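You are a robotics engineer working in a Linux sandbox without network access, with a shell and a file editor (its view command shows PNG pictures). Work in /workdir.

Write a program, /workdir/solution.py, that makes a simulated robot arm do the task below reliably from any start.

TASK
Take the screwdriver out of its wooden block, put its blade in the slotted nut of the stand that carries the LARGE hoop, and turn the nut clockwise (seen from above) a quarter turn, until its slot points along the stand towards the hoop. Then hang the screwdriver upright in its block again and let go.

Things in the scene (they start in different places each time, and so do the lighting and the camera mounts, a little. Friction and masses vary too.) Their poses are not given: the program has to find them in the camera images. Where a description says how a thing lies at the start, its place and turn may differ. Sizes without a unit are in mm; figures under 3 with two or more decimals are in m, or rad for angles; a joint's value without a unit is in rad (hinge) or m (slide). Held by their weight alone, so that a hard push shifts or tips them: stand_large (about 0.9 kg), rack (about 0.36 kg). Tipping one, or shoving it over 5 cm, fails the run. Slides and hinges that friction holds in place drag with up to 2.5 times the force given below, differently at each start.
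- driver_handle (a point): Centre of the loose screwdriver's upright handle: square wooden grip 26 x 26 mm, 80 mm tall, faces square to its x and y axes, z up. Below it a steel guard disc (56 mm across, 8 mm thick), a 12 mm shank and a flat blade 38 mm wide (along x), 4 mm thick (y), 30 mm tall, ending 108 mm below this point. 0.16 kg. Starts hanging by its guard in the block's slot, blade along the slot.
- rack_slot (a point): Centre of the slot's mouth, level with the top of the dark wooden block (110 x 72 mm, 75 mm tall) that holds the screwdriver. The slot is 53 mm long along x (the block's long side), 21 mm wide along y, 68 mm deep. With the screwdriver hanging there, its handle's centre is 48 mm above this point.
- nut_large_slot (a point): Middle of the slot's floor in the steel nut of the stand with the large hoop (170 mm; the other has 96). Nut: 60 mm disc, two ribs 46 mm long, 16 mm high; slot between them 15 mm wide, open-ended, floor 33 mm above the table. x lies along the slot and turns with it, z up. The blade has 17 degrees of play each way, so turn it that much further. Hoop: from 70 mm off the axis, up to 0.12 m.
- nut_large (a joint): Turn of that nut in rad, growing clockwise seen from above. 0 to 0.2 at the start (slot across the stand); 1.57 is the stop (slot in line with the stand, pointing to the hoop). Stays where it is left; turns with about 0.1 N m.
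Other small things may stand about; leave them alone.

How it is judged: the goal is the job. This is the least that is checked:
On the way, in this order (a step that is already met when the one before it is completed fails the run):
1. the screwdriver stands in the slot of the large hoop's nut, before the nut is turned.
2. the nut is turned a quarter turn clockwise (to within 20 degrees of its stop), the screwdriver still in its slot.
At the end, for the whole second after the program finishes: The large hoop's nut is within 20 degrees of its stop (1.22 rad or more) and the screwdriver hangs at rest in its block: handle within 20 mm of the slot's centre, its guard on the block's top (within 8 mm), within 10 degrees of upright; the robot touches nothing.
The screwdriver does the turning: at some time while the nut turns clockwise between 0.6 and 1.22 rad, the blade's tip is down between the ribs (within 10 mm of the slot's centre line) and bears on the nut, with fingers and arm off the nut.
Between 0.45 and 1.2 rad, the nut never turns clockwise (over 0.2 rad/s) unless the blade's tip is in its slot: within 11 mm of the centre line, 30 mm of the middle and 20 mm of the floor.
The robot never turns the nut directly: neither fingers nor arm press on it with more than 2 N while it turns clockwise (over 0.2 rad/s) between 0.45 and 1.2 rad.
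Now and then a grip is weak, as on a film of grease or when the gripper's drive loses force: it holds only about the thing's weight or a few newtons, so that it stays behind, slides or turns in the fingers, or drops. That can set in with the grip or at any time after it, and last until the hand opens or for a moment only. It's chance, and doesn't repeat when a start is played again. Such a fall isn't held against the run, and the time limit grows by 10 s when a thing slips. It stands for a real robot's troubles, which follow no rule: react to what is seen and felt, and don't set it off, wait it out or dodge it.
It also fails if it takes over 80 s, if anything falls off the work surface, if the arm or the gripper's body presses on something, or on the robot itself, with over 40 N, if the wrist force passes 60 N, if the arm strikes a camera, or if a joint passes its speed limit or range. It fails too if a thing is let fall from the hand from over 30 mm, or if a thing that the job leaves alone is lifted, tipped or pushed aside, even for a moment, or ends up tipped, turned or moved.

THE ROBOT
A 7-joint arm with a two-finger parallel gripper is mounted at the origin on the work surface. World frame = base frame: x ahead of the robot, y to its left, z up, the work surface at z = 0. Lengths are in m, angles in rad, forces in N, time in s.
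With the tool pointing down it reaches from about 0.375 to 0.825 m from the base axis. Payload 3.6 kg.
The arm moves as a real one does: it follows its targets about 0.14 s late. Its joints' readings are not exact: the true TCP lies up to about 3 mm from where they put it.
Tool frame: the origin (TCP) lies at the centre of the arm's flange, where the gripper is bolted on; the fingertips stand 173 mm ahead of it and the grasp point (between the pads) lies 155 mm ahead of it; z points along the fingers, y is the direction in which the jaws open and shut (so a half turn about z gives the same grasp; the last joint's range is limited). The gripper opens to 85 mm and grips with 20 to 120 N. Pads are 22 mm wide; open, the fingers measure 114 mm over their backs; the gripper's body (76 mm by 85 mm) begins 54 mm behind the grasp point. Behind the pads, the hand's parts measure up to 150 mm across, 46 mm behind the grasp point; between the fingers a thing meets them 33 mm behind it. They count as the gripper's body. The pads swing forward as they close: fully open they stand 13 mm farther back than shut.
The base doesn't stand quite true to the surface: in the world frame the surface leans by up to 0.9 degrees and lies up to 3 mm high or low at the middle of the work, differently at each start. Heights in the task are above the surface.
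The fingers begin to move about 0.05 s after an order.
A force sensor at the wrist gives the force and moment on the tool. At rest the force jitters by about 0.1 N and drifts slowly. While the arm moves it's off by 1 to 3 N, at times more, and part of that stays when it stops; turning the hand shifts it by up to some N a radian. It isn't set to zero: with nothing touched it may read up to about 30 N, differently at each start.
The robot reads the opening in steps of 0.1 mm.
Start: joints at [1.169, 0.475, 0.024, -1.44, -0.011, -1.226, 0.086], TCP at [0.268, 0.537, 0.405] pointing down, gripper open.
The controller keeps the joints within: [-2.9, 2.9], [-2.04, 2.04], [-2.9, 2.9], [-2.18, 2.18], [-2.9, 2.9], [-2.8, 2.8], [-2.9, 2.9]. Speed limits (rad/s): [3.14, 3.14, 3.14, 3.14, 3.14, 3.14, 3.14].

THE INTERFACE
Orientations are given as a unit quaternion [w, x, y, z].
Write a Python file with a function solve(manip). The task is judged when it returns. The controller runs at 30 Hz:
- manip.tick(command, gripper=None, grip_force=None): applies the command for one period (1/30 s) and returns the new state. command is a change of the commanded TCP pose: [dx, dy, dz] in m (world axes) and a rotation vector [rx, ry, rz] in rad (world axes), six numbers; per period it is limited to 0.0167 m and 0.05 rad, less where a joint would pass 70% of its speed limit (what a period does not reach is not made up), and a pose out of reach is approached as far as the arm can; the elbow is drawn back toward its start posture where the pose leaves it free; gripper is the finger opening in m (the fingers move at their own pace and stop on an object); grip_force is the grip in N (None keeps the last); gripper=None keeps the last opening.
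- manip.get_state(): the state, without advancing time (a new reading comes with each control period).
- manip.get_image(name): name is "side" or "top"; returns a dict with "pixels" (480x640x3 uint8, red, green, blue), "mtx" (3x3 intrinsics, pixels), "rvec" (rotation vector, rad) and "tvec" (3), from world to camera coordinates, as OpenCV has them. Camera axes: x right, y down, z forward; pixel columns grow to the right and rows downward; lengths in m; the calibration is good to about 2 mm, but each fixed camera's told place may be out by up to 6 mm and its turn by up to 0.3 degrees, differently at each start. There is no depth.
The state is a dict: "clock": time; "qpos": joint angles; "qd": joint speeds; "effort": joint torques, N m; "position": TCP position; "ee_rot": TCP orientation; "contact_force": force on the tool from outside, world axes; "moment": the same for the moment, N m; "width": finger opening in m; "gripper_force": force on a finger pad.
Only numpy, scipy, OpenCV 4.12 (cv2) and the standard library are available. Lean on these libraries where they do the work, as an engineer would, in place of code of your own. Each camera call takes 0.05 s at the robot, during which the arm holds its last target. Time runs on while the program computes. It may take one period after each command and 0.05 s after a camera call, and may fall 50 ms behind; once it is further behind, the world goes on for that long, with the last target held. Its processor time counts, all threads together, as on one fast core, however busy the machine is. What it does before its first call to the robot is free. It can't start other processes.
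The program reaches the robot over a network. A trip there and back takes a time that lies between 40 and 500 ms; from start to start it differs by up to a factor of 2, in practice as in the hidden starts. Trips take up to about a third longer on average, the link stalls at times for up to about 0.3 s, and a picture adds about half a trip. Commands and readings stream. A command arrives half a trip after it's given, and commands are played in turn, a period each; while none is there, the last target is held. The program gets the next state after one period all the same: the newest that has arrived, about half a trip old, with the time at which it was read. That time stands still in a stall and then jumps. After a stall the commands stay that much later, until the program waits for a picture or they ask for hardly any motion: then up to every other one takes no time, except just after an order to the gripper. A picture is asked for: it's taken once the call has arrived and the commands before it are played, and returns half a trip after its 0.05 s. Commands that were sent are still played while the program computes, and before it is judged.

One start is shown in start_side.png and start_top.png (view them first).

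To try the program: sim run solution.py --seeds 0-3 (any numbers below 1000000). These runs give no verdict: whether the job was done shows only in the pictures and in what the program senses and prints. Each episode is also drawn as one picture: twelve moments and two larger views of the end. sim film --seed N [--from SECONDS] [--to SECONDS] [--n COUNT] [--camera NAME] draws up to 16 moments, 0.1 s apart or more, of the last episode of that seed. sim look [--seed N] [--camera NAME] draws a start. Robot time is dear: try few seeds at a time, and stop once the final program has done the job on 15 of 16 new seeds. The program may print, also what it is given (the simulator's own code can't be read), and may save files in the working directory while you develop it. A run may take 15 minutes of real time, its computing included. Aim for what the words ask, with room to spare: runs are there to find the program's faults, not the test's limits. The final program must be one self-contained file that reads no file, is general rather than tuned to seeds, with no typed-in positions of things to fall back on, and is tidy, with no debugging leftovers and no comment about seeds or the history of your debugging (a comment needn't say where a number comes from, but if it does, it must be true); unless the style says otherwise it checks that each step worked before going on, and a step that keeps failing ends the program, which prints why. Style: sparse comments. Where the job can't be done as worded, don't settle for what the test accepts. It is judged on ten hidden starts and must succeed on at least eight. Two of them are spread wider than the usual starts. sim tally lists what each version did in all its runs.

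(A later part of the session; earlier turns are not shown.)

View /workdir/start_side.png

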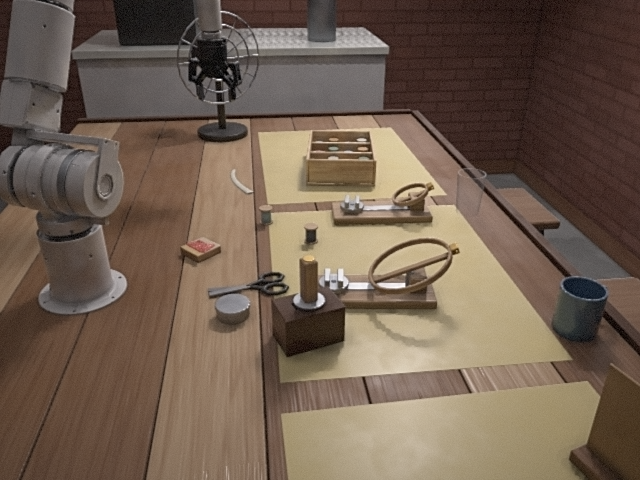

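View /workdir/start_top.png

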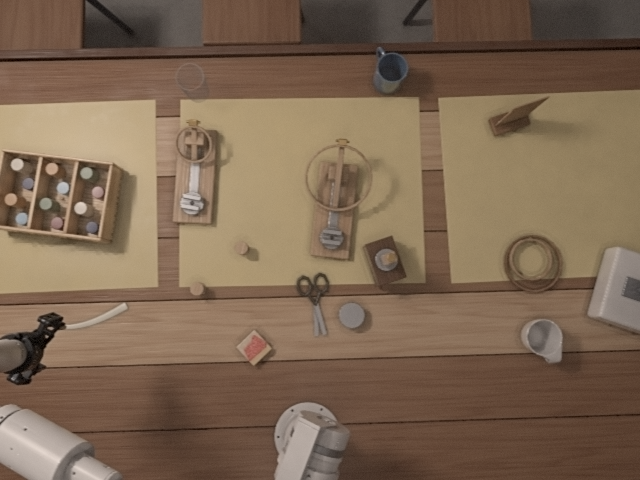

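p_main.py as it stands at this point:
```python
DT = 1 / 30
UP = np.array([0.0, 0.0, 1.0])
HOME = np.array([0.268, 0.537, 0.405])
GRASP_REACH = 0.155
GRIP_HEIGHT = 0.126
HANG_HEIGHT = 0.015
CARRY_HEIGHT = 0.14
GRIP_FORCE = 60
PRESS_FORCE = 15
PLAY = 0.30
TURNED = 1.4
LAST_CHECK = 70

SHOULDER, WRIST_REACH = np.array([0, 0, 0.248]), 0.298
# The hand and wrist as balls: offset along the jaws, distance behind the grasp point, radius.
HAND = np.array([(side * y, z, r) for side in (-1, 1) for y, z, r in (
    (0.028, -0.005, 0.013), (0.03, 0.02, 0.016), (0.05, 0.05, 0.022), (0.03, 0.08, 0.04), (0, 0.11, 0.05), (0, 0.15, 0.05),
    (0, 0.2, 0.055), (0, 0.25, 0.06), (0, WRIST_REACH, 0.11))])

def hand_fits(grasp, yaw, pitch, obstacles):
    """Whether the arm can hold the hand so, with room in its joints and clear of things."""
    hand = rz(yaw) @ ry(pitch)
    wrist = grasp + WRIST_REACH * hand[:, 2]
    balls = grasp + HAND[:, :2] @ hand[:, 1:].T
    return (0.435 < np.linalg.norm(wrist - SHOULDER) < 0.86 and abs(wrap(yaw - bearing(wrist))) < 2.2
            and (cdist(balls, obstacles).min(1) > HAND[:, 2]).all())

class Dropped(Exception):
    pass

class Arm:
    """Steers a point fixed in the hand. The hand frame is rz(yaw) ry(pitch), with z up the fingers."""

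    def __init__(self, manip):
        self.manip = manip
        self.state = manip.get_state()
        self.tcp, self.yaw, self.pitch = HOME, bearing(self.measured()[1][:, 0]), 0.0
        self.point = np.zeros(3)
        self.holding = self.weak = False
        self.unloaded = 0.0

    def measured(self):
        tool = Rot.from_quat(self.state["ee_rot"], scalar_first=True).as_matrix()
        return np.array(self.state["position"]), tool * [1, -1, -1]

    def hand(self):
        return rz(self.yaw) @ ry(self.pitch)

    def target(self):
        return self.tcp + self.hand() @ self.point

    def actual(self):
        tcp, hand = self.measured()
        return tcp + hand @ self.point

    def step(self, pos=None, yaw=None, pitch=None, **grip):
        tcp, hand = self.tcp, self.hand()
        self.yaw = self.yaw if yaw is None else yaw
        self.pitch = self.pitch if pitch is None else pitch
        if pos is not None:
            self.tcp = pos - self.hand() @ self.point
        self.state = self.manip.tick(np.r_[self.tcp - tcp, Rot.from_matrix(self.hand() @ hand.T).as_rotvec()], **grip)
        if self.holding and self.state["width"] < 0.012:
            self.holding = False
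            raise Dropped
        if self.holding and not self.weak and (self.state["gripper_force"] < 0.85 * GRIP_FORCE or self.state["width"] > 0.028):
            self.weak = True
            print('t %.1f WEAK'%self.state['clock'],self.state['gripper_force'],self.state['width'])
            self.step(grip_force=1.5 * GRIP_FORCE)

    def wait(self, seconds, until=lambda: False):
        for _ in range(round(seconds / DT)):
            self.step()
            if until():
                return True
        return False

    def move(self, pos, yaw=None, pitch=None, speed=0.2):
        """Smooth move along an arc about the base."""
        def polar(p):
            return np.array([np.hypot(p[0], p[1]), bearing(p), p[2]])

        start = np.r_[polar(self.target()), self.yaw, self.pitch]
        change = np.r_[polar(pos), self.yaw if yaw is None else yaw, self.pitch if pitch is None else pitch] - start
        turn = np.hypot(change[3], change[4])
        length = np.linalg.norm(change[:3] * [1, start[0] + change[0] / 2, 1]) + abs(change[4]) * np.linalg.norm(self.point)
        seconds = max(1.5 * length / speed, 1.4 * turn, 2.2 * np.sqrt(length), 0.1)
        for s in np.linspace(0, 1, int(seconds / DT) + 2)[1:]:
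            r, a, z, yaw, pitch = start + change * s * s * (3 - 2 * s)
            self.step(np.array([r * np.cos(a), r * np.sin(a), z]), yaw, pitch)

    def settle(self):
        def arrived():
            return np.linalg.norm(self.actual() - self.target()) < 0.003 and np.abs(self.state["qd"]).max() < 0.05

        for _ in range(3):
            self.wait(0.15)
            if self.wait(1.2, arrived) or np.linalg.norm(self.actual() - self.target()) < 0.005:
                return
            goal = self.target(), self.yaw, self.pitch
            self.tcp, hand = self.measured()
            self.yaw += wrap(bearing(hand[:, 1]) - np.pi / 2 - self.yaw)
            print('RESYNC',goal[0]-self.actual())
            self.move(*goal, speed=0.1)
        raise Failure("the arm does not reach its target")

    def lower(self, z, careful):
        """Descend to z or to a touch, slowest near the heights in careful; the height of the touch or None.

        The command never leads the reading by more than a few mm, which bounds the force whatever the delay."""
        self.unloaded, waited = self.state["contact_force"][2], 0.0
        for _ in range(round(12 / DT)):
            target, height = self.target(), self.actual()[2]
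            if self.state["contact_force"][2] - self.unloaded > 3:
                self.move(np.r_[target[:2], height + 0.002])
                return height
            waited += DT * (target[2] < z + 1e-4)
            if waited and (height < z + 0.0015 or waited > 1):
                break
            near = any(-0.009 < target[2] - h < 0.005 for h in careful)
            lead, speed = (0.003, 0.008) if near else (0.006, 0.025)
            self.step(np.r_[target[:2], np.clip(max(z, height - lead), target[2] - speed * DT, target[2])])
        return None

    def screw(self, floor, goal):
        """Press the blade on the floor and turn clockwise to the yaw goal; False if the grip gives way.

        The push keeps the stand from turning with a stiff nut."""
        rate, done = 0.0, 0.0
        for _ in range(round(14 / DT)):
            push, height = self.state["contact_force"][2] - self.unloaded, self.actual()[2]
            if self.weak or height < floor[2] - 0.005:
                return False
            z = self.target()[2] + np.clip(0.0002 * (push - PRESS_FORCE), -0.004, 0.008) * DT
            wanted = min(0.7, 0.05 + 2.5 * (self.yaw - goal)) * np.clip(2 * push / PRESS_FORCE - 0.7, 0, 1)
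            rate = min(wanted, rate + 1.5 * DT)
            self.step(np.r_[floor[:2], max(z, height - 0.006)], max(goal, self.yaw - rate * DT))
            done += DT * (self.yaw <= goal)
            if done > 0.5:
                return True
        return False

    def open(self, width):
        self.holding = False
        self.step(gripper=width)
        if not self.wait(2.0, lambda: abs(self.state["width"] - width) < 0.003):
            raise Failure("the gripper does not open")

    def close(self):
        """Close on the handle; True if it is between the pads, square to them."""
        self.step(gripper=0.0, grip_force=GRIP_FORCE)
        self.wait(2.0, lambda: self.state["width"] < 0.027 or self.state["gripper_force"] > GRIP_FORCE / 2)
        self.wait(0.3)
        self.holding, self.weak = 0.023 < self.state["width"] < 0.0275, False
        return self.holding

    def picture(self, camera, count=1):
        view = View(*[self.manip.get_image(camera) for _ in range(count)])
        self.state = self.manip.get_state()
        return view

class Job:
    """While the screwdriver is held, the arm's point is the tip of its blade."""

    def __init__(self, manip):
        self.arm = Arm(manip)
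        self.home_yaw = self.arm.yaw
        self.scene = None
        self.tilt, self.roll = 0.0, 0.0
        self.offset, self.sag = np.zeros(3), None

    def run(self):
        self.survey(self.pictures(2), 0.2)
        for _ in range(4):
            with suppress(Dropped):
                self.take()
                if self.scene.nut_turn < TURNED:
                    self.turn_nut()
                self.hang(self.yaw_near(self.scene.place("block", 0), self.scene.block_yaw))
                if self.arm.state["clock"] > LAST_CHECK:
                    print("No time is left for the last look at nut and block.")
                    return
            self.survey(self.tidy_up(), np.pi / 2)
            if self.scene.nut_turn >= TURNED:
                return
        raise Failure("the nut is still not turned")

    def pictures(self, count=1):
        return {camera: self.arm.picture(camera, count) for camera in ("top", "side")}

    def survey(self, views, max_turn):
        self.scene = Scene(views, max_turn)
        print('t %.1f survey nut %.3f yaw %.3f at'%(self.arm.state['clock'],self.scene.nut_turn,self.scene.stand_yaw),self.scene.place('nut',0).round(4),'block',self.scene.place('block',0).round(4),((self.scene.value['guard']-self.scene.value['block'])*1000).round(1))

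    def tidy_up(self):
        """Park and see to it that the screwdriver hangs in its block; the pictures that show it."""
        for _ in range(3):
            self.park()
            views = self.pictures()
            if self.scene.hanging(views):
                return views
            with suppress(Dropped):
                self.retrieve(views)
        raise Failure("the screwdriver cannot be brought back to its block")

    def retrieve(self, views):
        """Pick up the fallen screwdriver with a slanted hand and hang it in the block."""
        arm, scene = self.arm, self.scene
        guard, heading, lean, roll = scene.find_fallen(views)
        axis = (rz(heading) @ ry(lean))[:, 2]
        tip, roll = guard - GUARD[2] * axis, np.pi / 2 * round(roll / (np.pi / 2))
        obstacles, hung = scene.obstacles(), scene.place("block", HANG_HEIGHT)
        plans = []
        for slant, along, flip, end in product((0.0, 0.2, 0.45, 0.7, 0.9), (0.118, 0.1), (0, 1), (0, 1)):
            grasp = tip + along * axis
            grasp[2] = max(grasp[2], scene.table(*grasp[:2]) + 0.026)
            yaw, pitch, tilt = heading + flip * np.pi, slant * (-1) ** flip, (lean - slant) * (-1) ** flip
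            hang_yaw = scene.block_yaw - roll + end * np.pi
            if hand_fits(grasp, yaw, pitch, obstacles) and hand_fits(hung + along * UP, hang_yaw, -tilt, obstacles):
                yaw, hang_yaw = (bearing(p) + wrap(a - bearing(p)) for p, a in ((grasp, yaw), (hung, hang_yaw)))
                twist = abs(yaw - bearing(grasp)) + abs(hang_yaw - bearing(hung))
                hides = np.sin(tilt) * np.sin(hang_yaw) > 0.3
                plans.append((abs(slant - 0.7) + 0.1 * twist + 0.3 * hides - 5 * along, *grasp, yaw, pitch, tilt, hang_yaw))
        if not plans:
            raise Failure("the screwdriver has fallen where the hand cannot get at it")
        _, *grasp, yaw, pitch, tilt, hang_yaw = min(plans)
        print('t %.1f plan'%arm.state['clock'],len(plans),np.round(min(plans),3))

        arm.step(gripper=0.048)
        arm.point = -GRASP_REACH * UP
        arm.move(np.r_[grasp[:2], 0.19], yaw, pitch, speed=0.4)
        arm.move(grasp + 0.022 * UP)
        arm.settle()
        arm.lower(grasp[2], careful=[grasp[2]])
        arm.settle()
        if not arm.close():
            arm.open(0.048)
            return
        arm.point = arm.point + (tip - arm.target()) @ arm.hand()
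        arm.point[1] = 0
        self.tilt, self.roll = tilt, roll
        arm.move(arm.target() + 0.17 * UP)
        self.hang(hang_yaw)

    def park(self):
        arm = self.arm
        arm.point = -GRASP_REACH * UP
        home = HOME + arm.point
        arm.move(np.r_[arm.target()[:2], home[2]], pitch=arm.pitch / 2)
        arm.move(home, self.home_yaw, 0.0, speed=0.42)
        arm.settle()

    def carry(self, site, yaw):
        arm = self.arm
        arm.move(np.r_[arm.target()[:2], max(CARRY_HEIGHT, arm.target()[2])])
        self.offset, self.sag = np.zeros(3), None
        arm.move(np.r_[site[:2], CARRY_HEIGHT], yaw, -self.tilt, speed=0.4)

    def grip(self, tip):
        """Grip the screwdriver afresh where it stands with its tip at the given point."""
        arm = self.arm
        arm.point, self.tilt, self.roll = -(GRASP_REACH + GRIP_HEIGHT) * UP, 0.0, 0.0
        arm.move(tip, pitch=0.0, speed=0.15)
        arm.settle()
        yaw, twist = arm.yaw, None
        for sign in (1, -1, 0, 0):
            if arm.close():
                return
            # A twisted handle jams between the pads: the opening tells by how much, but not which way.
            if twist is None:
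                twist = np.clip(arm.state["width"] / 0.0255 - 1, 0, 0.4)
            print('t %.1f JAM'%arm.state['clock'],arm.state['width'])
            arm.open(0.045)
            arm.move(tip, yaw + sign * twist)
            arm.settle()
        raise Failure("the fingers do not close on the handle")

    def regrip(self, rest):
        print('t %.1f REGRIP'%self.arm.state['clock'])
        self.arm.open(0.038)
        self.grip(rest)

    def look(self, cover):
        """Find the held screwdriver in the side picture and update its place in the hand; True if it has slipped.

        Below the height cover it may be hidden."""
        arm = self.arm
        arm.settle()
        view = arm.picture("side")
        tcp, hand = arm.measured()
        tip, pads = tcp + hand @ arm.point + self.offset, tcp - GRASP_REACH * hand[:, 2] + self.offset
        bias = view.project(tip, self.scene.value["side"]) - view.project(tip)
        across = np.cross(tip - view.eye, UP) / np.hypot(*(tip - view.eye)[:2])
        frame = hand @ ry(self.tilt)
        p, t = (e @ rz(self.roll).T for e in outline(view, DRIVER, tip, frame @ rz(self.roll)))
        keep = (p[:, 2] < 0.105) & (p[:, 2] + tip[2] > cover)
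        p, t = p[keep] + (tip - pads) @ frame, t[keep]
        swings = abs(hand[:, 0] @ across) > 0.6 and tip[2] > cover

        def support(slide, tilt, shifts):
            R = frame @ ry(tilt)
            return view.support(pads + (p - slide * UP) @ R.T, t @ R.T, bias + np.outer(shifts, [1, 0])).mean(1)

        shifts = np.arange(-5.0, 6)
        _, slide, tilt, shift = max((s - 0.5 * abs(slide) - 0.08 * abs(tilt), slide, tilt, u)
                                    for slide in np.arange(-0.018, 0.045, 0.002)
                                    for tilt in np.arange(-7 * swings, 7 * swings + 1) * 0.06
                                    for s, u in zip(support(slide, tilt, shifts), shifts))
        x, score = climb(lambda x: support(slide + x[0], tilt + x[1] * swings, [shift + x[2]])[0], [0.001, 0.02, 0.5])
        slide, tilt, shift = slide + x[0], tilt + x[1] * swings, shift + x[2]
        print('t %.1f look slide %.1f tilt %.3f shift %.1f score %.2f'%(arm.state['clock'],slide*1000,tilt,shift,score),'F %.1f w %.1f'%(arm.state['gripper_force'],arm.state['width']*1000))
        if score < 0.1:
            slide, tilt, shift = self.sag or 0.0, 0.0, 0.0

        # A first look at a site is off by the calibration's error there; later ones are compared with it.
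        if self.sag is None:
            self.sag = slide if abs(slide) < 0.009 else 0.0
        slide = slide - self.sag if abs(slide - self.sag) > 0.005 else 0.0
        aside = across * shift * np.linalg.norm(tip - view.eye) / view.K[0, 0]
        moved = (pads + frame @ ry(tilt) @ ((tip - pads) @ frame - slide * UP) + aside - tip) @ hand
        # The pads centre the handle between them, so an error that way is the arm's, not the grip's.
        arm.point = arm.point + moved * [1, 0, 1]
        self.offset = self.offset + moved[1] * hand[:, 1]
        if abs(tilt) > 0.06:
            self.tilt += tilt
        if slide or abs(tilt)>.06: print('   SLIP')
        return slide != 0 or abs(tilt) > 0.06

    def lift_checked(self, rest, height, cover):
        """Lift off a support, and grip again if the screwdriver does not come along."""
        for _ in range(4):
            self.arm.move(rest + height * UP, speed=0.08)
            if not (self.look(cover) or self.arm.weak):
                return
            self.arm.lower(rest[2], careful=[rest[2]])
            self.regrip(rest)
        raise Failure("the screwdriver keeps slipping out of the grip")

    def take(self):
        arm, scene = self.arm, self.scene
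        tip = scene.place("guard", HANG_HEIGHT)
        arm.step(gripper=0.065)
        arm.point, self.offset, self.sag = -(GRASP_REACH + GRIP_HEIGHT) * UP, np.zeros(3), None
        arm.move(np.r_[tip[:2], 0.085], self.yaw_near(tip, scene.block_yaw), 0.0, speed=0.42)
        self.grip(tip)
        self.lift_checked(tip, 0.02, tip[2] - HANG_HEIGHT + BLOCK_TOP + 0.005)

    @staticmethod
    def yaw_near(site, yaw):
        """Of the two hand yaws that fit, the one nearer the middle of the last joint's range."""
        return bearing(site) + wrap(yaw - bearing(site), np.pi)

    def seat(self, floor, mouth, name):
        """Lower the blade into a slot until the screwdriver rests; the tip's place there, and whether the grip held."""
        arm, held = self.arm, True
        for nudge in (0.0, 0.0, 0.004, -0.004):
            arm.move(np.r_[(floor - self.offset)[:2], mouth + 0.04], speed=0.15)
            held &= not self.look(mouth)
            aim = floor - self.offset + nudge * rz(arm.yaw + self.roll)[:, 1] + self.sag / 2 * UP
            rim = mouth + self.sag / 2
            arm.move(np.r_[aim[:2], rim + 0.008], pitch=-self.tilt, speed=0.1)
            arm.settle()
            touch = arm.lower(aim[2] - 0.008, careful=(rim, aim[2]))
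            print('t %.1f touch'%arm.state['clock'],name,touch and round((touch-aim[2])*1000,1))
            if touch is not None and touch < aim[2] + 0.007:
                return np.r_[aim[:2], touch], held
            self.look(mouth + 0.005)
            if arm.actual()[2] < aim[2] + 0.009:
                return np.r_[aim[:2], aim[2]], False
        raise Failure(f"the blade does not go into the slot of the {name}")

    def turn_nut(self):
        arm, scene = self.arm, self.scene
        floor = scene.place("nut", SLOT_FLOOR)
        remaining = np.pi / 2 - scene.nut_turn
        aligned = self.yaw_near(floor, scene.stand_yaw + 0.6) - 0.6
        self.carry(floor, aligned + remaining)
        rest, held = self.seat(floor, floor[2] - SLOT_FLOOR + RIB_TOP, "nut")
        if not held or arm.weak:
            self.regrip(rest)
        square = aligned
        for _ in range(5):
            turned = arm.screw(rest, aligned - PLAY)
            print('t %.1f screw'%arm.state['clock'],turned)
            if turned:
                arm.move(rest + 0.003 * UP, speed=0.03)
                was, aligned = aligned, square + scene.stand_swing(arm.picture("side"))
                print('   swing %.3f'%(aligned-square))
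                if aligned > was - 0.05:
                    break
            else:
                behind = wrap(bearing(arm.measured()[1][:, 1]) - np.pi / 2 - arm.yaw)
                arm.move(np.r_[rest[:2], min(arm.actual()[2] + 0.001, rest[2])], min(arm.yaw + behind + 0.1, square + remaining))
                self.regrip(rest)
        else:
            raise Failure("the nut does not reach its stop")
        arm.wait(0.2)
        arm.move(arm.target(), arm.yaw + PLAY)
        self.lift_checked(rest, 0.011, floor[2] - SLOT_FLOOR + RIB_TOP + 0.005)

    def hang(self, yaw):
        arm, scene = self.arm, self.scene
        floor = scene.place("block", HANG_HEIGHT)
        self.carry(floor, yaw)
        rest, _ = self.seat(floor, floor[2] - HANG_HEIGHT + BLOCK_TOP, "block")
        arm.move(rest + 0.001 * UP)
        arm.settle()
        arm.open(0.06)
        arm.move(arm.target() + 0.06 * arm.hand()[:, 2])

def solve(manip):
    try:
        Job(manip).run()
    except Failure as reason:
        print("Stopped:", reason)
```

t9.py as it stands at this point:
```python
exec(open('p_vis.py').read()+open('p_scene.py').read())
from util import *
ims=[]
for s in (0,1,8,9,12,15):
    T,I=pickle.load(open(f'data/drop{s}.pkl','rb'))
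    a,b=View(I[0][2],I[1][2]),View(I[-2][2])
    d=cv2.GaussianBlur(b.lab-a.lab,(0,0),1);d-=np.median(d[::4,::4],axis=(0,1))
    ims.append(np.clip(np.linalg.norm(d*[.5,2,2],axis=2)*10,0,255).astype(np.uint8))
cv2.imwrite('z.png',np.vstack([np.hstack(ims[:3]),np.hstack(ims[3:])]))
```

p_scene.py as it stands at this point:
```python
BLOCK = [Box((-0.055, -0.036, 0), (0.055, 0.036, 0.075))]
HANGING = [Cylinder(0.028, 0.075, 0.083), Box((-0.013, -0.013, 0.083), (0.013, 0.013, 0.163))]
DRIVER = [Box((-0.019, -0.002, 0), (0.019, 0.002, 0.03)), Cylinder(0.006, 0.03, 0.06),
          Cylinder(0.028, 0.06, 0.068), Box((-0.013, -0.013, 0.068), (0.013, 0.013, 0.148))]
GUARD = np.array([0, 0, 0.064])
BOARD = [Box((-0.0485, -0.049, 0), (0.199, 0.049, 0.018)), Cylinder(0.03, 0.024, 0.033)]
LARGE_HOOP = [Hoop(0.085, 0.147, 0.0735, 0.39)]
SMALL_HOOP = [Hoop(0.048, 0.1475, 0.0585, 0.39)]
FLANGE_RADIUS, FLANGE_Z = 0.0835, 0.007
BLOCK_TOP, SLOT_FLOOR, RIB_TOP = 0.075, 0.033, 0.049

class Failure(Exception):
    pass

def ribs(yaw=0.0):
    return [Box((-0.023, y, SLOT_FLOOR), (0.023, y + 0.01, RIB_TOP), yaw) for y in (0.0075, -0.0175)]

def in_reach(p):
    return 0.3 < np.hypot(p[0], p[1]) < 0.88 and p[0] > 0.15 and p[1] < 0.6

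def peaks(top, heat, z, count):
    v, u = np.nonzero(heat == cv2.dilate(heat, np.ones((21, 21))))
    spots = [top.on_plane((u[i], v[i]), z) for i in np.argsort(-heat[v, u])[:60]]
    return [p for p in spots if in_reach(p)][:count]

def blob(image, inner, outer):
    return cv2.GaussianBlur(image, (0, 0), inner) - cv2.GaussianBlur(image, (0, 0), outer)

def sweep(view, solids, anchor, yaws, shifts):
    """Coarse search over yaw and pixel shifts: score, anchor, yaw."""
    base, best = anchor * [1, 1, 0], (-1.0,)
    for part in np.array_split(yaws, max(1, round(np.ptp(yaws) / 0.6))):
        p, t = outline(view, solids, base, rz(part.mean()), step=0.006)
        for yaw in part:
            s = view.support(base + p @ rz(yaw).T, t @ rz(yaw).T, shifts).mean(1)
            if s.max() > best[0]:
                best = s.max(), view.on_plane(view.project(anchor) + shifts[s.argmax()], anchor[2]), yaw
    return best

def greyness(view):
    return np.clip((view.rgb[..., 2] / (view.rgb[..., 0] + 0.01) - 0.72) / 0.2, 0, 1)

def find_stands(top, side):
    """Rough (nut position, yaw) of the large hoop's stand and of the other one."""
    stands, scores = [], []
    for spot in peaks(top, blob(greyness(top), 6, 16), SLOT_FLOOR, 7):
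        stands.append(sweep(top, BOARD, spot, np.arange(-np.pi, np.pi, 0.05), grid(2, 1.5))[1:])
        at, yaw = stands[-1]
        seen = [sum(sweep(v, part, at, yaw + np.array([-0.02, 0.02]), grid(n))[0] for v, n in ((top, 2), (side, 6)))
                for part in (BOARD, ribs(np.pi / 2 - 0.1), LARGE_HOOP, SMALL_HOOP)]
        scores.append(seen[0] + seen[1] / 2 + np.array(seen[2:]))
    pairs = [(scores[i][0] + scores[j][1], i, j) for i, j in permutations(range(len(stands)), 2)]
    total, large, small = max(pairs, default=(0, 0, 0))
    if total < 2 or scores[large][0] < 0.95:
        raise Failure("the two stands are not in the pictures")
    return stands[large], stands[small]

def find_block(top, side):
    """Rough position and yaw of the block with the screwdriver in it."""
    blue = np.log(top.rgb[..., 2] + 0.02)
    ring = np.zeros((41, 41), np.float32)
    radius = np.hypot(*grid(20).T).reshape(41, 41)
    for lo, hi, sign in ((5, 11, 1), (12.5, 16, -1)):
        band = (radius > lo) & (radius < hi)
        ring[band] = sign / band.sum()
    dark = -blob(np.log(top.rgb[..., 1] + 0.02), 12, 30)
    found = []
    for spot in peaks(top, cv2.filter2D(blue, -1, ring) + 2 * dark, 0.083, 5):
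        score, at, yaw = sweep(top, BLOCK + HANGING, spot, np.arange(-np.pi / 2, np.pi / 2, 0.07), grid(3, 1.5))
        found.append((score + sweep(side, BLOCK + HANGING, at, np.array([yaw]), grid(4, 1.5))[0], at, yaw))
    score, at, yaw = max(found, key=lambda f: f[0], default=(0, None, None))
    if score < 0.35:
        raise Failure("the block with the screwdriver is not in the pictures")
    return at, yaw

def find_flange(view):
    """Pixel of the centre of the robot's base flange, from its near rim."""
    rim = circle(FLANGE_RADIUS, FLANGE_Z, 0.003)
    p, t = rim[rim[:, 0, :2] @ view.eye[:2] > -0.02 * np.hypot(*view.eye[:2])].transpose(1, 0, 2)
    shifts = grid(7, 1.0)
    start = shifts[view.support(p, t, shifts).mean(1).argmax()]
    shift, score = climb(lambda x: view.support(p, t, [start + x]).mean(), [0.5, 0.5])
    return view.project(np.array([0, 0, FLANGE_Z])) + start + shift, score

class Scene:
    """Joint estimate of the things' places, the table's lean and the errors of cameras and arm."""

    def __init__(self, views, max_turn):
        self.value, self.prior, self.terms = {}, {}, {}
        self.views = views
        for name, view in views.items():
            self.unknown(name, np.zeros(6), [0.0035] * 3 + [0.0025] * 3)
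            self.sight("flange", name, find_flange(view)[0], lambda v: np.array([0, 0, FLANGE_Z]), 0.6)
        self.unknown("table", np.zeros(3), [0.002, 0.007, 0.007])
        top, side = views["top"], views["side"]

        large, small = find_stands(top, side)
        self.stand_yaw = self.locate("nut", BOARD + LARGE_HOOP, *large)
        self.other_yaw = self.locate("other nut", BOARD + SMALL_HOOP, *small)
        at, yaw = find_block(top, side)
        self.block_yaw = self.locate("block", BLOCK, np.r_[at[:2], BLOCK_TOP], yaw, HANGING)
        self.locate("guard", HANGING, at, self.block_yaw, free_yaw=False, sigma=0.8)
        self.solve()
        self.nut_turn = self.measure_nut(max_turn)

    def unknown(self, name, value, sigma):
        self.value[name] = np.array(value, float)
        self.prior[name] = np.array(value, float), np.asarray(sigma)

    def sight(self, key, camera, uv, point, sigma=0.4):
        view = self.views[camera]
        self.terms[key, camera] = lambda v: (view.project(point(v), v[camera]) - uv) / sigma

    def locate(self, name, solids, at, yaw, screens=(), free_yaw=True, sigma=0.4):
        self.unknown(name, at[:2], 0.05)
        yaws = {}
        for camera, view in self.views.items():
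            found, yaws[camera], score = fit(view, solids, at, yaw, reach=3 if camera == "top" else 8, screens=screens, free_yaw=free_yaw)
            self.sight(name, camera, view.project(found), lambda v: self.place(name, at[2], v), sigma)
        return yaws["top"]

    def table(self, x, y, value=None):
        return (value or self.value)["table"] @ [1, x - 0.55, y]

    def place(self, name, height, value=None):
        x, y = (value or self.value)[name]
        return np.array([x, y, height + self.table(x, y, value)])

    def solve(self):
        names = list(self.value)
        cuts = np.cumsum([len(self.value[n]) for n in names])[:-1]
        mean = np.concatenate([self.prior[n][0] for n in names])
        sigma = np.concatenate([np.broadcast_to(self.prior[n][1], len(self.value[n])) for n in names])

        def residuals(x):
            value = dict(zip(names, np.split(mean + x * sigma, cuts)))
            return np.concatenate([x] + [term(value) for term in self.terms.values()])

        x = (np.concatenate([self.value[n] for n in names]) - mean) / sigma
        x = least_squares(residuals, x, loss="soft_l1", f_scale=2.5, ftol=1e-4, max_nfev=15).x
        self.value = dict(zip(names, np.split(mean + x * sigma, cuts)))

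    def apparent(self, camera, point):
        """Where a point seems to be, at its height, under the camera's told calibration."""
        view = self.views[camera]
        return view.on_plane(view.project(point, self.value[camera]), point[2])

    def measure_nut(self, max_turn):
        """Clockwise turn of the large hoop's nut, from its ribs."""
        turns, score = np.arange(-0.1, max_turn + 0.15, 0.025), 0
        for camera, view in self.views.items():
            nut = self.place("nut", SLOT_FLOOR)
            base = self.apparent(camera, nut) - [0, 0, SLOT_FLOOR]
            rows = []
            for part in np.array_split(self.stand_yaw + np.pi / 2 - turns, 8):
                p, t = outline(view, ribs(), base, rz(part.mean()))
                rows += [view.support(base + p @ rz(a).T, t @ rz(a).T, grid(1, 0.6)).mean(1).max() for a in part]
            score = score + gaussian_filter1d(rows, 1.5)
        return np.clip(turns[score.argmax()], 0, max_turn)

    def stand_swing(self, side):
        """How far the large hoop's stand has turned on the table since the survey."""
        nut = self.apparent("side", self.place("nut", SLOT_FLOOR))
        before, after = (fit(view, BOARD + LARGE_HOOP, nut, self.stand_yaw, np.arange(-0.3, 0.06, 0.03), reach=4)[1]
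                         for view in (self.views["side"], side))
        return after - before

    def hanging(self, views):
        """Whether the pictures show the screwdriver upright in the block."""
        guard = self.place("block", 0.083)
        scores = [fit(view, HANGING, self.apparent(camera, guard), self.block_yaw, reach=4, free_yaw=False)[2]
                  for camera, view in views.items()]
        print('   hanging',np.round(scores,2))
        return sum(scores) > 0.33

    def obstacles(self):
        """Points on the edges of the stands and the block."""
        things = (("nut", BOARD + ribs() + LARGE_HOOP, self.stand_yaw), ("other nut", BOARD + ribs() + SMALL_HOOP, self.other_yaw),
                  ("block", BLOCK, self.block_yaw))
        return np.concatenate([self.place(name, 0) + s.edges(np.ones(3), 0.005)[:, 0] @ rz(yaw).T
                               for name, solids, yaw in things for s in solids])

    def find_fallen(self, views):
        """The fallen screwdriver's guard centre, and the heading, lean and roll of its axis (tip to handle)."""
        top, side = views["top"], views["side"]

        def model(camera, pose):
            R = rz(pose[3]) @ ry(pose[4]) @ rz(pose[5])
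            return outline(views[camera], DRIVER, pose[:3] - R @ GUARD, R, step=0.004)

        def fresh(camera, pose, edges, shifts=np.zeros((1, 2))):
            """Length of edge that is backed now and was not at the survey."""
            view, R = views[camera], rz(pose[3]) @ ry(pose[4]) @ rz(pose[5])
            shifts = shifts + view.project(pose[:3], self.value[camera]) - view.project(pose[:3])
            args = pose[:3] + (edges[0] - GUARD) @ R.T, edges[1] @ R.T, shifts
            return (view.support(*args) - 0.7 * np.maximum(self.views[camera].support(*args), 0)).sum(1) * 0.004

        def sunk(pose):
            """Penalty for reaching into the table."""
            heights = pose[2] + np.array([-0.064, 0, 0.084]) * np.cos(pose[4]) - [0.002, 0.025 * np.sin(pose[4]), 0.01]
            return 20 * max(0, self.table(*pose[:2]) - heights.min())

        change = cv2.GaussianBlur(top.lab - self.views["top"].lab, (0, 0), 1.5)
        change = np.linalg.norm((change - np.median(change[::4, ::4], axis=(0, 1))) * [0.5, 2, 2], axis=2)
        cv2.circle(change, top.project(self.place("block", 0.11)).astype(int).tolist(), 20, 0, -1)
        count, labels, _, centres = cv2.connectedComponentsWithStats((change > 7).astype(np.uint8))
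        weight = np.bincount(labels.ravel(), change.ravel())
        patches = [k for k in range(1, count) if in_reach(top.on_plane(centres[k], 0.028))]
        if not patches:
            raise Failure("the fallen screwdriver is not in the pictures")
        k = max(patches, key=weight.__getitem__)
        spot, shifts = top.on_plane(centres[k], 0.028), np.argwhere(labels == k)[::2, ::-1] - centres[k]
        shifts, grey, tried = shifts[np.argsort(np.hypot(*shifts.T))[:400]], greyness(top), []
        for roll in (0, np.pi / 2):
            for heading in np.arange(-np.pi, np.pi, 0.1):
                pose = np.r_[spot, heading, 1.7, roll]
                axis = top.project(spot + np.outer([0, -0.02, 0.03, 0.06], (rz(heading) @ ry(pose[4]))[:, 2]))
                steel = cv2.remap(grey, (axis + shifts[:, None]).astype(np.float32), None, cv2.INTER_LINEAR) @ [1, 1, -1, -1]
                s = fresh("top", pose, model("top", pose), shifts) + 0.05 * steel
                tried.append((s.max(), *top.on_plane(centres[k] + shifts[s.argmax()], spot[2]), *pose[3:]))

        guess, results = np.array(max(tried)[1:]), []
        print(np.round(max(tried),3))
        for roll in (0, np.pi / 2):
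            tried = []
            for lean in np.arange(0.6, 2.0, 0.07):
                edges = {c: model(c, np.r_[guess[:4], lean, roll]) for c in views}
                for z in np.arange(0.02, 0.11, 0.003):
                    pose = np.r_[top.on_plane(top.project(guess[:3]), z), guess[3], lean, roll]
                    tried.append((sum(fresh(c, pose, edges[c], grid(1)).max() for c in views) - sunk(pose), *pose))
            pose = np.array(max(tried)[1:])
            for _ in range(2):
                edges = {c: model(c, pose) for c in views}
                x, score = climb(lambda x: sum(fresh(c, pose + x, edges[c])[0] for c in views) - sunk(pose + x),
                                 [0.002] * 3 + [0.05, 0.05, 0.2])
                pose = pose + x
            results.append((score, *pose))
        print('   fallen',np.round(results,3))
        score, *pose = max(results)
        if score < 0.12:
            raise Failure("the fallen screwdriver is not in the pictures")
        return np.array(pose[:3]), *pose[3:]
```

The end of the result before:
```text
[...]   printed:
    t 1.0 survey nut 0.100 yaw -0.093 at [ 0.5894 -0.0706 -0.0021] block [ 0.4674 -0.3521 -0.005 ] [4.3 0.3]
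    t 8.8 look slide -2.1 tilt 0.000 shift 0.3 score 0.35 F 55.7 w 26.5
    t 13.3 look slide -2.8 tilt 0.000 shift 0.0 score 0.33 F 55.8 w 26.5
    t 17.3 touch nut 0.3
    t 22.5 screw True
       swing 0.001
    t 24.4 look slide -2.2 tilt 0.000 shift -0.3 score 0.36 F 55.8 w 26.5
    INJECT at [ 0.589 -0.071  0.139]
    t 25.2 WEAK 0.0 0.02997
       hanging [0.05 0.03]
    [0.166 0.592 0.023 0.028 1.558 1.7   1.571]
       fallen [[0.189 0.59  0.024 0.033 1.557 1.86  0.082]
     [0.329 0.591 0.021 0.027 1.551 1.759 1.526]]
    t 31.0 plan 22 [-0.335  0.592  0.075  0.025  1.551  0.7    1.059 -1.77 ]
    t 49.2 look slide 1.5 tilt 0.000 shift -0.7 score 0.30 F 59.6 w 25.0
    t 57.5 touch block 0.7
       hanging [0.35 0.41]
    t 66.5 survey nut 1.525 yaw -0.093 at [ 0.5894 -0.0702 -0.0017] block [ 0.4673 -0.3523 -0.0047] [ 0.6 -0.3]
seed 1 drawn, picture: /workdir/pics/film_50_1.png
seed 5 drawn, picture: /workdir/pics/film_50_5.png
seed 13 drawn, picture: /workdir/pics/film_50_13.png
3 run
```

```bash
cd /workdir; python3 - <<'E'
import re
s=open('p_main.py').read()
def sub(a,b):
    global s
    assert a in s,a
    s=s.replace(a,b)
i=s.index("        yaw, twist = arm.yaw, None");j=s.index('        raise Failure("the fingers do not close')
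s=s[:i]+'''        sign, width = 1, np.inf
        for _ in range(5):
            if arm.close():
                return
            # A twisted handle jams between the pads: the opening tells by how much, but not which way.
            sign, width = -sign if arm.state["width"] > width else sign, arm.state["width"]
            print('t %.1f JAM'%arm.state['clock'],arm.state['width'])
            arm.open(0.045)
            arm.move(tip, arm.yaw + sign * np.clip(55 * (width - 0.0255), 0, 0.5))
            arm.settle()
'''+s[j:]
sub('< 0.0275, False','< 0.0263, False')
sub("grasp + 0.022 * UP","grasp + 0.014 * UP")
open('p_main.py','w').write(s)

v,c,m=(open(f).read() for f in('p_vis.py','p_scene.py','p_main.py'))
consts='''
DT = 1 / 30
UP = np.array([0.0, 0.0, 1.0])
HOME = np.array([0.268, 0.537, 0.405])  # the TCP's commanded place at the start
SHOULDER = np.array([0, 0, 0.248])
FLANGE_RADIUS, FLANGE_Z = 0.0835, 0.007  # the robot's base flange
GRASP_REACH = 0.155  # TCP to grasp point
WRIST_REACH = 0.298  # wrist centre to grasp point
GRIP_HEIGHT = 0.126  # blade tip to grasp point
GUARD = np.array([0, 0, 0.064])  # blade tip to guard centre
BLOCK_TOP, SLOT_FLOOR, RIB_TOP = 0.075, 0.033, 0.049
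HANG_HEIGHT, CARRY_HEIGHT = 0.015, 0.14  # of the blade tip
GRIP_FORCE, PRESS_FORCE = 60, 15
PLAY = 0.30  # of the blade in the nut's slot
TURNED = 1.4  # least turn of the nut that counts as done
LAST_CHECK = 70  # latest time to park for a last look

class Failure(Exception):
    """A step that cannot be made to work."""

class Dropped(Exception):
    """The screwdriver has left the fingers."""

'''
v=v.replace('def rz(a)',consts.lstrip('\n')+'def rz(a)',1)
c=re.sub(r'^(GUARD|FLANGE_RADIUS|BLOCK_TOP)[ ,].*\n','',c,flags=re.M).replace('class Failure(Exception):\n    pass\n\n','')
m=m[m.index('# The hand and wrist'):].replace('class Dropped(Exception):\n    pass\n\n','')
s='"""Turn the nut of the large hoop\'s stand a quarter turn with the screwdriver, then hang the screwdriver back."""\n'+v+c+'\n'+m
s=s.replace("        if slide or abs(tilt)>.06: print('   SLIP')\n","")
s=s.replace("""print('t %.1f REGRIP'%self.arm.state['clock'])""",'print("The grip is not sound; gripping again.")')
s=re.sub(r"^ *print\(('|np).*\n",'',s,flags=re.M)
sub('''        arm, scene = self.arm, self.scene
        guard, heading''','''        arm, scene = self.arm, self.scene
        print("The screwdriver is not in its block; looking for it.")
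        guard, heading''')
sub('''    def survey(self, views, max_turn):
        self.scene = Scene(views, max_turn)

''','')
sub("self.survey(self.pictures(2), 0.2)","self.scene = start = Scene(self.pictures(2), max_turn=0.2)")
sub("""self.survey(self.tidy_up(), np.pi / 2)
            if self.scene.nut_turn >= TURNED:
""","""self.scene = Scene(self.tidy_up(), max_turn=np.pi / 2)
            if self.scene.nut_turn >= TURNED:
                shift = np.linalg.norm(self.scene.value["nut"] - start.value["nut"])
                print(f"Done: the screwdriver hangs in its block and the nut is at {self.scene.nut_turn:.2f} rad; "
                      f"its stand moved {shift * 1000:.0f} mm and {abs(self.scene.stand_yaw - start.stand_yaw):.2f} rad.")
""")
sub("""        self.tilt, self.roll = 0.0, 0.0
        self.offset, self.sag = np.zeros(3), None

""","""        self.tilt, self.roll = 0.0, 0.0  # of the screwdriver in the hand
        self.offset, self.sag = np.zeros(3), None  # how the camera and the arm disagree at this site

""")
s=re.sub(r'\n+(?=(class |def ))','\n\n\n',s)
s=re.sub(r'\n+(?=BLOCK = |# The hand and wrist)','\n\n\n',s)
open('solution.py','w').write(s)
E
sed -n 1,400p solution.py; awk 'length>130{print FILENAME": "FNR}' solution.py; grep -n "print" solution.py
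```

```text
"""Turn the nut of the large hoop's stand a quarter turn with the screwdriver, then hang the screwdriver back."""
from contextlib import suppress
from itertools import permutations, product

import cv2
import numpy as np
from scipy.ndimage import gaussian_filter1d
from scipy.optimize import least_squares, minimize
from scipy.spatial.distance import cdist
from scipy.spatial.transform import Rotation as Rot

DT = 1 / 30
UP = np.array([0.0, 0.0, 1.0])
HOME = np.array([0.268, 0.537, 0.405])  # the TCP's commanded place at the start
SHOULDER = np.array([0, 0, 0.248])
FLANGE_RADIUS, FLANGE_Z = 0.0835, 0.007  # the robot's base flange
GRASP_REACH = 0.155  # TCP to grasp point
WRIST_REACH = 0.298  # wrist centre to grasp point
GRIP_HEIGHT = 0.126  # blade tip to grasp point
GUARD = np.array([0, 0, 0.064])  # blade tip to guard centre
BLOCK_TOP, SLOT_FLOOR, RIB_TOP = 0.075, 0.033, 0.049
HANG_HEIGHT, CARRY_HEIGHT = 0.015, 0.14  # of the blade tip
GRIP_FORCE, PRESS_FORCE = 60, 15
PLAY = 0.30  # of the blade in the nut's slot
TURNED = 1.4  # least turn of the nut that counts as done
LAST_CHECK = 70  # latest time to park for a last look


class Failure(Exception):
    """A step that cannot be made to work."""


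class Dropped(Exception):
    """The screwdriver has left the fingers."""


def rz(a):
    c, s = np.cos(a), np.sin(a)
    return np.array([[c, -s, 0], [s, c, 0], [0, 0, 1.0]])


def ry(a):
    c, s = np.cos(a), np.sin(a)
    return np.array([[c, 0, s], [0, 1.0, 0], [-s, 0, c]])


def wrap(a, period=2 * np.pi):
    return (a + period / 2) % period - period / 2


def bearing(p):
    return np.arctan2(p[1], p[0])


class View:
    """A picture with its camera model and its colour-edge tensor."""

    def __init__(self, *frames):
        f = frames[0]
        self.K = np.asarray(f["mtx"], float)
        self.R = cv2.Rodrigues(np.asarray(f["rvec"], float))[0]
        self.eye = -self.R.T @ np.ravel(f["tvec"])
        self.rgb = np.mean([g["pixels"] for g in frames], axis=0, dtype=np.float32) / 255
        self.lab = cv2.cvtColor(self.rgb, cv2.COLOR_RGB2Lab)
        smooth = cv2.GaussianBlur(self.lab * np.float32([1, 2, 2]), (0, 0), 0.6)
        gx = cv2.Scharr(smooth, cv2.CV_32F, 1, 0, scale=1 / 32)
        gy = cv2.Scharr(smooth, cv2.CV_32F, 0, 1, scale=1 / 32)
        total = np.ones((1, 3), np.float32)
        self.tensor = cv2.merge([cv2.transform(g, total) for g in (gx * gx, gx * gy, gy * gy)])

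    def project(self, p, error=None):
        c = (p - self.eye) @ self.R.T
        if error is not None:
            c = c + error[:3] + np.cross(error[3:], c)
        return c[..., :2] / c[..., 2:] * self.K[[0, 1], [0, 1]] + self.K[:2, 2]

    def on_plane(self, uv, z):
        ray = self.R.T @ np.linalg.solve(self.K, [uv[0], uv[1], 1.0])
        return self.eye + ray * (z - self.eye[2]) / ray[2]

    def support(self, points, tangents, shifts=((0.0, 0.0),)):
        """How well the picture's edges back each model point (0 to 1), for each pixel shift."""
        uv = self.project(points)
        t = self.project(points + 1e-3 * tangents) - uv
        tx, ty = (t / (np.linalg.norm(t, axis=1, keepdims=True) + 1e-9)).T.astype(np.float32)
        at = (uv + np.asarray(shifts)[:, None]).astype(np.float32)
        j = cv2.remap(self.tensor, at, None, cv2.INTER_CUBIC)
        across = np.sqrt(np.maximum(j[..., 0] * ty * ty - 2 * j[..., 1] * tx * ty + j[..., 2] * tx * tx, 0))
        along = np.sqrt(np.maximum(j[..., 0] + j[..., 2] - across ** 2, 0))
        return (across - along) / (across + along + 6)


class Box:
    def __init__(self, lo, hi, yaw=0.0):
        self.lo, self.hi, self.R = np.array(lo, float), np.array(hi, float), rz(yaw)

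    def contains(self, p):
        p = p @ self.R
        return ((p > self.lo + 2e-4) & (p < self.hi - 2e-4)).all(-1)

    def edges(self, eye, step):
        out = []
        for k in range(3):
            i, j = (k + 1) % 3, (k + 2) % 3
            n = int((self.hi[k] - self.lo[k]) / step)
            for a in (self.lo[i], self.hi[i]):
                for b in (self.lo[j], self.hi[j]):
                    e = np.zeros((n, 2, 3))
                    e[:, 0, k] = np.linspace(self.lo[k], self.hi[k], 2 * n + 1)[1::2]
                    e[:, 0, i], e[:, 0, j], e[:, 1, k] = a, b, 1
                    out.append(e)
        return np.concatenate(out) @ self.R.T


def circle(r, z, step):
    a = np.arange(0, 2 * np.pi, step / r)
    c, s = np.cos(a), np.sin(a)
    return np.stack([np.c_[r * c, r * s, z + 0 * a], np.c_[-s, c, 0 * a]], axis=1)


class Cylinder:
    def __init__(self, r, z0, z1):
        self.r, self.z0, self.z1 = r, z0, z1

    def contains(self, p):
        return (np.hypot(p[..., 0], p[..., 1]) < self.r - 2e-4) & (p[..., 2] > self.z0 + 2e-4) & (p[..., 2] < self.z1 - 2e-4)

    def edges(self, eye, step):
        side = np.array([-eye[1], eye[0], 0]) * self.r / np.hypot(eye[0], eye[1])
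        walls = [[s * side + [0, 0, z], [0, 0, 1]] for s in (-1, 1) for z in np.arange(self.z0 + step / 2, self.z1, step)]
        return np.concatenate([circle(self.r, self.z0, step), circle(self.r, self.z1, step), np.reshape(walls, (-1, 2, 3))])


class Hoop:
    def __init__(self, r, x, z, tilt):
        self.r, self.centre, self.R = r, np.array([x, 0, z]), Rot.from_rotvec([0, -tilt, 0]).as_matrix()

    def contains(self, p):
        p = (p - self.centre) @ self.R
        return (np.abs(np.hypot(p[..., 0], p[..., 1]) - self.r + 0.003) < 0.0028) & (np.abs(p[..., 2]) < 0.0048)

    def edges(self, eye, step):
        e = np.concatenate([circle(r, z, 2 * step) for r in (self.r, self.r - 0.006) for z in (-0.005, 0.005)]) @ self.R.T
        e[:, 0] += self.centre
        return e


def outline(view, solids, pos, R, screens=(), step=0.003):
    """Visible edge points and tangents of the solids, in their own frame."""
    eye = (view.eye - pos) @ R
    e = np.concatenate([s.edges(eye, step) for s in solids])
    ray = eye - e[:, 0]
    ray /= np.linalg.norm(ray, axis=1, keepdims=True)
    walk = e[:, 0] + np.r_[0.001, 0.0025:0.03:0.003, 0.03:0.13:0.007][:, None, None] * ray
    hidden = np.any([s.contains(walk).any(0) for s in (*solids, *screens)], axis=0)
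    return e[~hidden, 0], e[~hidden, 1]


def grid(n, step=1.0):
    k = np.arange(-n, n + 1) * step
    return np.stack(np.meshgrid(k, k), -1).reshape(-1, 2)


def climb(score, steps):
    """The offset from zero that maximises score nearby."""
    steps = np.asarray(steps, float)
    n = len(steps)
    r = minimize(lambda x: -score(x * steps), np.zeros(n), method="Nelder-Mead",
                 options=dict(initial_simplex=np.vstack([np.zeros(n), np.eye(n)]), xatol=0.05, fatol=1e-3))
    return r.x * steps, -r.fun


def fit(view, solids, anchor, yaw, turns=(0.0,), reach=3, screens=(), free_yaw=True):
    """Fit upright solids (z from the table) whose axis passes near anchor: new anchor, yaw, score."""
    base = anchor * [1, 1, 0]
    p, t = outline(view, solids, base, rz(yaw), screens)
    shifts = grid(reach)
    table = np.array([view.support(base + p @ rz(yaw + a).T, t @ rz(yaw + a).T, shifts).mean(1) for a in turns])
    i, k = np.unravel_index(table.argmax(), table.shape)
    anchor = view.on_plane(view.project(anchor) + shifts[k], anchor[2])
    base, yaw = anchor * [1, 1, 0], yaw + turns[i]
    p, t = outline(view, solids, base, rz(yaw), screens)

    def score(x):
        R = rz(yaw + (x[2] if free_yaw else 0))
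        return view.support(base + [x[0], x[1], 0] + p @ R.T, t @ R.T).mean()

    x, best = climb(score, [0.001, 0.001, 0.02][:2 + free_yaw])
    return anchor + [x[0], x[1], 0], yaw + (x[2] if free_yaw else 0), best


BLOCK = [Box((-0.055, -0.036, 0), (0.055, 0.036, 0.075))]
HANGING = [Cylinder(0.028, 0.075, 0.083), Box((-0.013, -0.013, 0.083), (0.013, 0.013, 0.163))]
DRIVER = [Box((-0.019, -0.002, 0), (0.019, 0.002, 0.03)), Cylinder(0.006, 0.03, 0.06),
          Cylinder(0.028, 0.06, 0.068), Box((-0.013, -0.013, 0.068), (0.013, 0.013, 0.148))]
BOARD = [Box((-0.0485, -0.049, 0), (0.199, 0.049, 0.018)), Cylinder(0.03, 0.024, 0.033)]
LARGE_HOOP = [Hoop(0.085, 0.147, 0.0735, 0.39)]
SMALL_HOOP = [Hoop(0.048, 0.1475, 0.0585, 0.39)]


def ribs(yaw=0.0):
    return [Box((-0.023, y, SLOT_FLOOR), (0.023, y + 0.01, RIB_TOP), yaw) for y in (0.0075, -0.0175)]


def in_reach(p):
    return 0.3 < np.hypot(p[0], p[1]) < 0.88 and p[0] > 0.15 and p[1] < 0.6


def peaks(top, heat, z, count):
    v, u = np.nonzero(heat == cv2.dilate(heat, np.ones((21, 21))))
    spots = [top.on_plane((u[i], v[i]), z) for i in np.argsort(-heat[v, u])[:60]]
    return [p for p in spots if in_reach(p)][:count]


def blob(image, inner, outer):
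    return cv2.GaussianBlur(image, (0, 0), inner) - cv2.GaussianBlur(image, (0, 0), outer)


def sweep(view, solids, anchor, yaws, shifts):
    """Coarse search over yaw and pixel shifts: score, anchor, yaw."""
    base, best = anchor * [1, 1, 0], (-1.0,)
    for part in np.array_split(yaws, max(1, round(np.ptp(yaws) / 0.6))):
        p, t = outline(view, solids, base, rz(part.mean()), step=0.006)
        for yaw in part:
            s = view.support(base + p @ rz(yaw).T, t @ rz(yaw).T, shifts).mean(1)
            if s.max() > best[0]:
                best = s.max(), view.on_plane(view.project(anchor) + shifts[s.argmax()], anchor[2]), yaw
    return best


def greyness(view):
    return np.clip((view.rgb[..., 2] / (view.rgb[..., 0] + 0.01) - 0.72) / 0.2, 0, 1)


def find_stands(top, side):
    """Rough (nut position, yaw) of the large hoop's stand and of the other one."""
    stands, scores = [], []
    for spot in peaks(top, blob(greyness(top), 6, 16), SLOT_FLOOR, 7):
        stands.append(sweep(top, BOARD, spot, np.arange(-np.pi, np.pi, 0.05), grid(2, 1.5))[1:])
        at, yaw = stands[-1]
        seen = [sum(sweep(v, part, at, yaw + np.array([-0.02, 0.02]), grid(n))[0] for v, n in ((top, 2), (side, 6)))
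                for part in (BOARD, ribs(np.pi / 2 - 0.1), LARGE_HOOP, SMALL_HOOP)]
        scores.append(seen[0] + seen[1] / 2 + np.array(seen[2:]))
    pairs = [(scores[i][0] + scores[j][1], i, j) for i, j in permutations(range(len(stands)), 2)]
    total, large, small = max(pairs, default=(0, 0, 0))
    if total < 2 or scores[large][0] < 0.95:
        raise Failure("the two stands are not in the pictures")
    return stands[large], stands[small]


def find_block(top, side):
    """Rough position and yaw of the block with the screwdriver in it."""
    blue = np.log(top.rgb[..., 2] + 0.02)
    ring = np.zeros((41, 41), np.float32)
    radius = np.hypot(*grid(20).T).reshape(41, 41)
    for lo, hi, sign in ((5, 11, 1), (12.5, 16, -1)):
        band = (radius > lo) & (radius < hi)
        ring[band] = sign / band.sum()
    dark = -blob(np.log(top.rgb[..., 1] + 0.02), 12, 30)
    found = []
    for spot in peaks(top, cv2.filter2D(blue, -1, ring) + 2 * dark, 0.083, 5):
        score, at, yaw = sweep(top, BLOCK + HANGING, spot, np.arange(-np.pi / 2, np.pi / 2, 0.07), grid(3, 1.5))
        found.append((score + sweep(side, BLOCK + HANGING, at, np.array([yaw]), grid(4, 1.5))[0], at, yaw))
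    score, at, yaw = max(found, key=lambda f: f[0], default=(0, None, None))
    if score < 0.35:
        raise Failure("the block with the screwdriver is not in the pictures")
    return at, yaw


def find_flange(view):
    """Pixel of the centre of the robot's base flange, from its near rim."""
    rim = circle(FLANGE_RADIUS, FLANGE_Z, 0.003)
    p, t = rim[rim[:, 0, :2] @ view.eye[:2] > -0.02 * np.hypot(*view.eye[:2])].transpose(1, 0, 2)
    shifts = grid(7, 1.0)
    start = shifts[view.support(p, t, shifts).mean(1).argmax()]
    shift, score = climb(lambda x: view.support(p, t, [start + x]).mean(), [0.5, 0.5])
    return view.project(np.array([0, 0, FLANGE_Z])) + start + shift, score


class Scene:
    """Joint estimate of the things' places, the table's lean and the errors of cameras and arm."""

    def __init__(self, views, max_turn):
        self.value, self.prior, self.terms = {}, {}, {}
        self.views = views
        for name, view in views.items():
            self.unknown(name, np.zeros(6), [0.0035] * 3 + [0.0025] * 3)
            self.sight("flange", name, find_flange(view)[0], lambda v: np.array([0, 0, FLANGE_Z]), 0.6)
        self.unknown("table", np.zeros(3), [0.002, 0.007, 0.007])
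        top, side = views["top"], views["side"]

        large, small = find_stands(top, side)
        self.stand_yaw = self.locate("nut", BOARD + LARGE_HOOP, *large)
        self.other_yaw = self.locate("other nut", BOARD + SMALL_HOOP, *small)
        at, yaw = find_block(top, side)
        self.block_yaw = self.locate("block", BLOCK, np.r_[at[:2], BLOCK_TOP], yaw, HANGING)
        self.locate("guard", HANGING, at, self.block_yaw, free_yaw=False, sigma=0.8)
        self.solve()
        self.nut_turn = self.measure_nut(max_turn)

    def unknown(self, name, value, sigma):
        self.value[name] = np.array(value, float)
        self.prior[name] = np.array(value, float), np.asarray(sigma)

    def sight(self, key, camera, uv, point, sigma=0.4):
        view = self.views[camera]
        self.terms[key, camera] = lambda v: (view.project(point(v), v[camera]) - uv) / sigma

    def locate(self, name, solids, at, yaw, screens=(), free_yaw=True, sigma=0.4):
        self.unknown(name, at[:2], 0.05)
        yaws = {}
        for camera, view in self.views.items():
            found, yaws[camera], score = fit(view, solids, at, yaw, reach=3 if camera == "top" else 8, screens=screens, free_yaw=free_yaw)
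            self.sight(name, camera, view.project(found), lambda v: self.place(name, at[2], v), sigma)
        return yaws["top"]

    def table(self, x, y, value=None):
        return (value or self.value)["table"] @ [1, x - 0.55, y]

    def place(self, name, height, value=None):
        x, y = (value or self.value)[name]
        return np.array([x, y, height + self.table(x, y, value)])

    def solve(self):
        names = list(self.value)
        cuts = np.cumsum([len(self.value[n]) for n in names])[:-1]
        mean = np.concatenate([self.prior[n][0] for n in names])
        sigma = np.concatenate([np.broadcast_to(self.prior[n][1], len(self.value[n])) for n in names])

        def residuals(x):
            value = dict(zip(names, np.split(mean + x * sigma, cuts)))
            return np.concatenate([x] + [term(value) for term in self.terms.values()])

        x = (np.concatenate([self.value[n] for n in names]) - mean) / sigma
        x = least_squares(residuals, x, loss="soft_l1", f_scale=2.5, ftol=1e-4, max_nfev=15).x
        self.value = dict(zip(names, np.split(mean + x * sigma, cuts)))

    def apparent(self, camera, point):
        """Where a point seems to be, at its height, under the camera's told calibration."""
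        view = self.views[camera]
        return view.on_plane(view.project(point, self.value[camera]), point[2])

    def measure_nut(self, max_turn):
        """Clockwise turn of the large hoop's nut, from its ribs."""
        turns, score = np.arange(-0.1, max_turn + 0.15, 0.025), 0
        for camera, view in self.views.items():
            nut = self.place("nut", SLOT_FLOOR)
            base = self.apparent(camera, nut) - [0, 0, SLOT_FLOOR]
            rows = []
            for part in np.array_split(self.stand_yaw + np.pi / 2 - turns, 8):
                p, t = outline(view, ribs(), base, rz(part.mean()))
                rows += [view.support(base + p @ rz(a).T, t @ rz(a).T, grid(1, 0.6)).mean(1).max() for a in part]
            score = score + gaussian_filter1d(rows, 1.5)
        return np.clip(turns[score.argmax()], 0, max_turn)

    def stand_swing(self, side):
        """How far the large hoop's stand has turned on the table since the survey."""
        nut = self.apparent("side", self.place("nut", SLOT_FLOOR))
        before, after = (fit(view, BOARD + LARGE_HOOP, nut, self.stand_yaw, np.arange(-0.3, 0.06, 0.03), reach=4)[1]
                         for view in (self.views["side"], side))
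        return after - before

    def hanging(self, views):
        """Whether the pictures show the screwdriver upright in the block."""
        guard = self.place("block", 0.083)
        scores = [fit(view, HANGING, self.apparent(camera, guard), self.block_yaw, reach=4, free_yaw=False)[2]
                  for camera, view in views.items()]
        return sum(scores) > 0.33

    def obstacles(self):
        """Points on the edges of the stands and the block."""
        things = (("nut", BOARD + ribs() + LARGE_HOOP, self.stand_yaw), ("other nut", BOARD + ribs() + SMALL_HOOP, self.other_yaw),
                  ("block", BLOCK, self.block_yaw))
        return np.concatenate([self.place(name, 0) + s.edges(np.ones(3), 0.005)[:, 0] @ rz(yaw).T
                               for name, solids, yaw in things for s in solids])

    def find_fallen(self, views):
        """The fallen screwdriver's guard centre, and the heading, lean and roll of its axis (tip to handle)."""
        top, side = views["top"], views["side"]

        def model(camera, pose):
            R = rz(pose[3]) @ ry(pose[4]) @ rz(pose[5])
            return outline(views[camera], DRIVER, pose[:3] - R @ GUARD, R, step=0.004)

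        def fresh(camera, pose, edges, shifts=np.zeros((1, 2))):
            """Length of edge that is backed now and was not at the survey."""
            view, R = views[camera], rz(pose[3]) @ ry(pose[4]) @ rz(pose[5])
            shifts = shifts + view.project(pose[:3], self.value[camera]) - view.project(pose[:3])
            args = pose[:3] + (edges[0] - GUARD) @ R.T, edges[1] @ R.T, shifts
            return (view.support(*args) - 0.7 * np.maximum(self.views[camera].support(*args), 0)).sum(1) * 0.004

        def sunk(pose):
            """Penalty for reaching into the table."""
            heights = pose[2] + np.array([-0.064, 0, 0.084]) * np.cos(pose[4]) - [0.002, 0.025 * np.sin(pose[4]), 0.01]
            return 20 * max(0, self.table(*pose[:2]) - heights.min())

        change = cv2.GaussianBlur(top.lab - self.views["top"].lab, (0, 0), 1.5)
        change = np.linalg.norm((change - np.median(change[::4, ::4], axis=(0, 1))) * [0.5, 2, 2], axis=2)
        cv2.circle(change, top.project(self.place("block", 0.11)).astype(int).tolist(), 20, 0, -1)
        count, labels, _, centres = cv2.connectedComponentsWithStats((change > 7).astype(np.uint8))
solution.py: 313
solution.py: 372
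601:                    print("No time is left for the last look at nut and block.")
606:                print(f"Done: the screwdriver hangs in its block and the nut is at {self.scene.nut_turn:.2f} rad; "
628:        print("The screwdriver is not in its block; looking for it.")
696:        print("The grip is not sound; gripping again.")
828:        print("Stopped:", reason)
```

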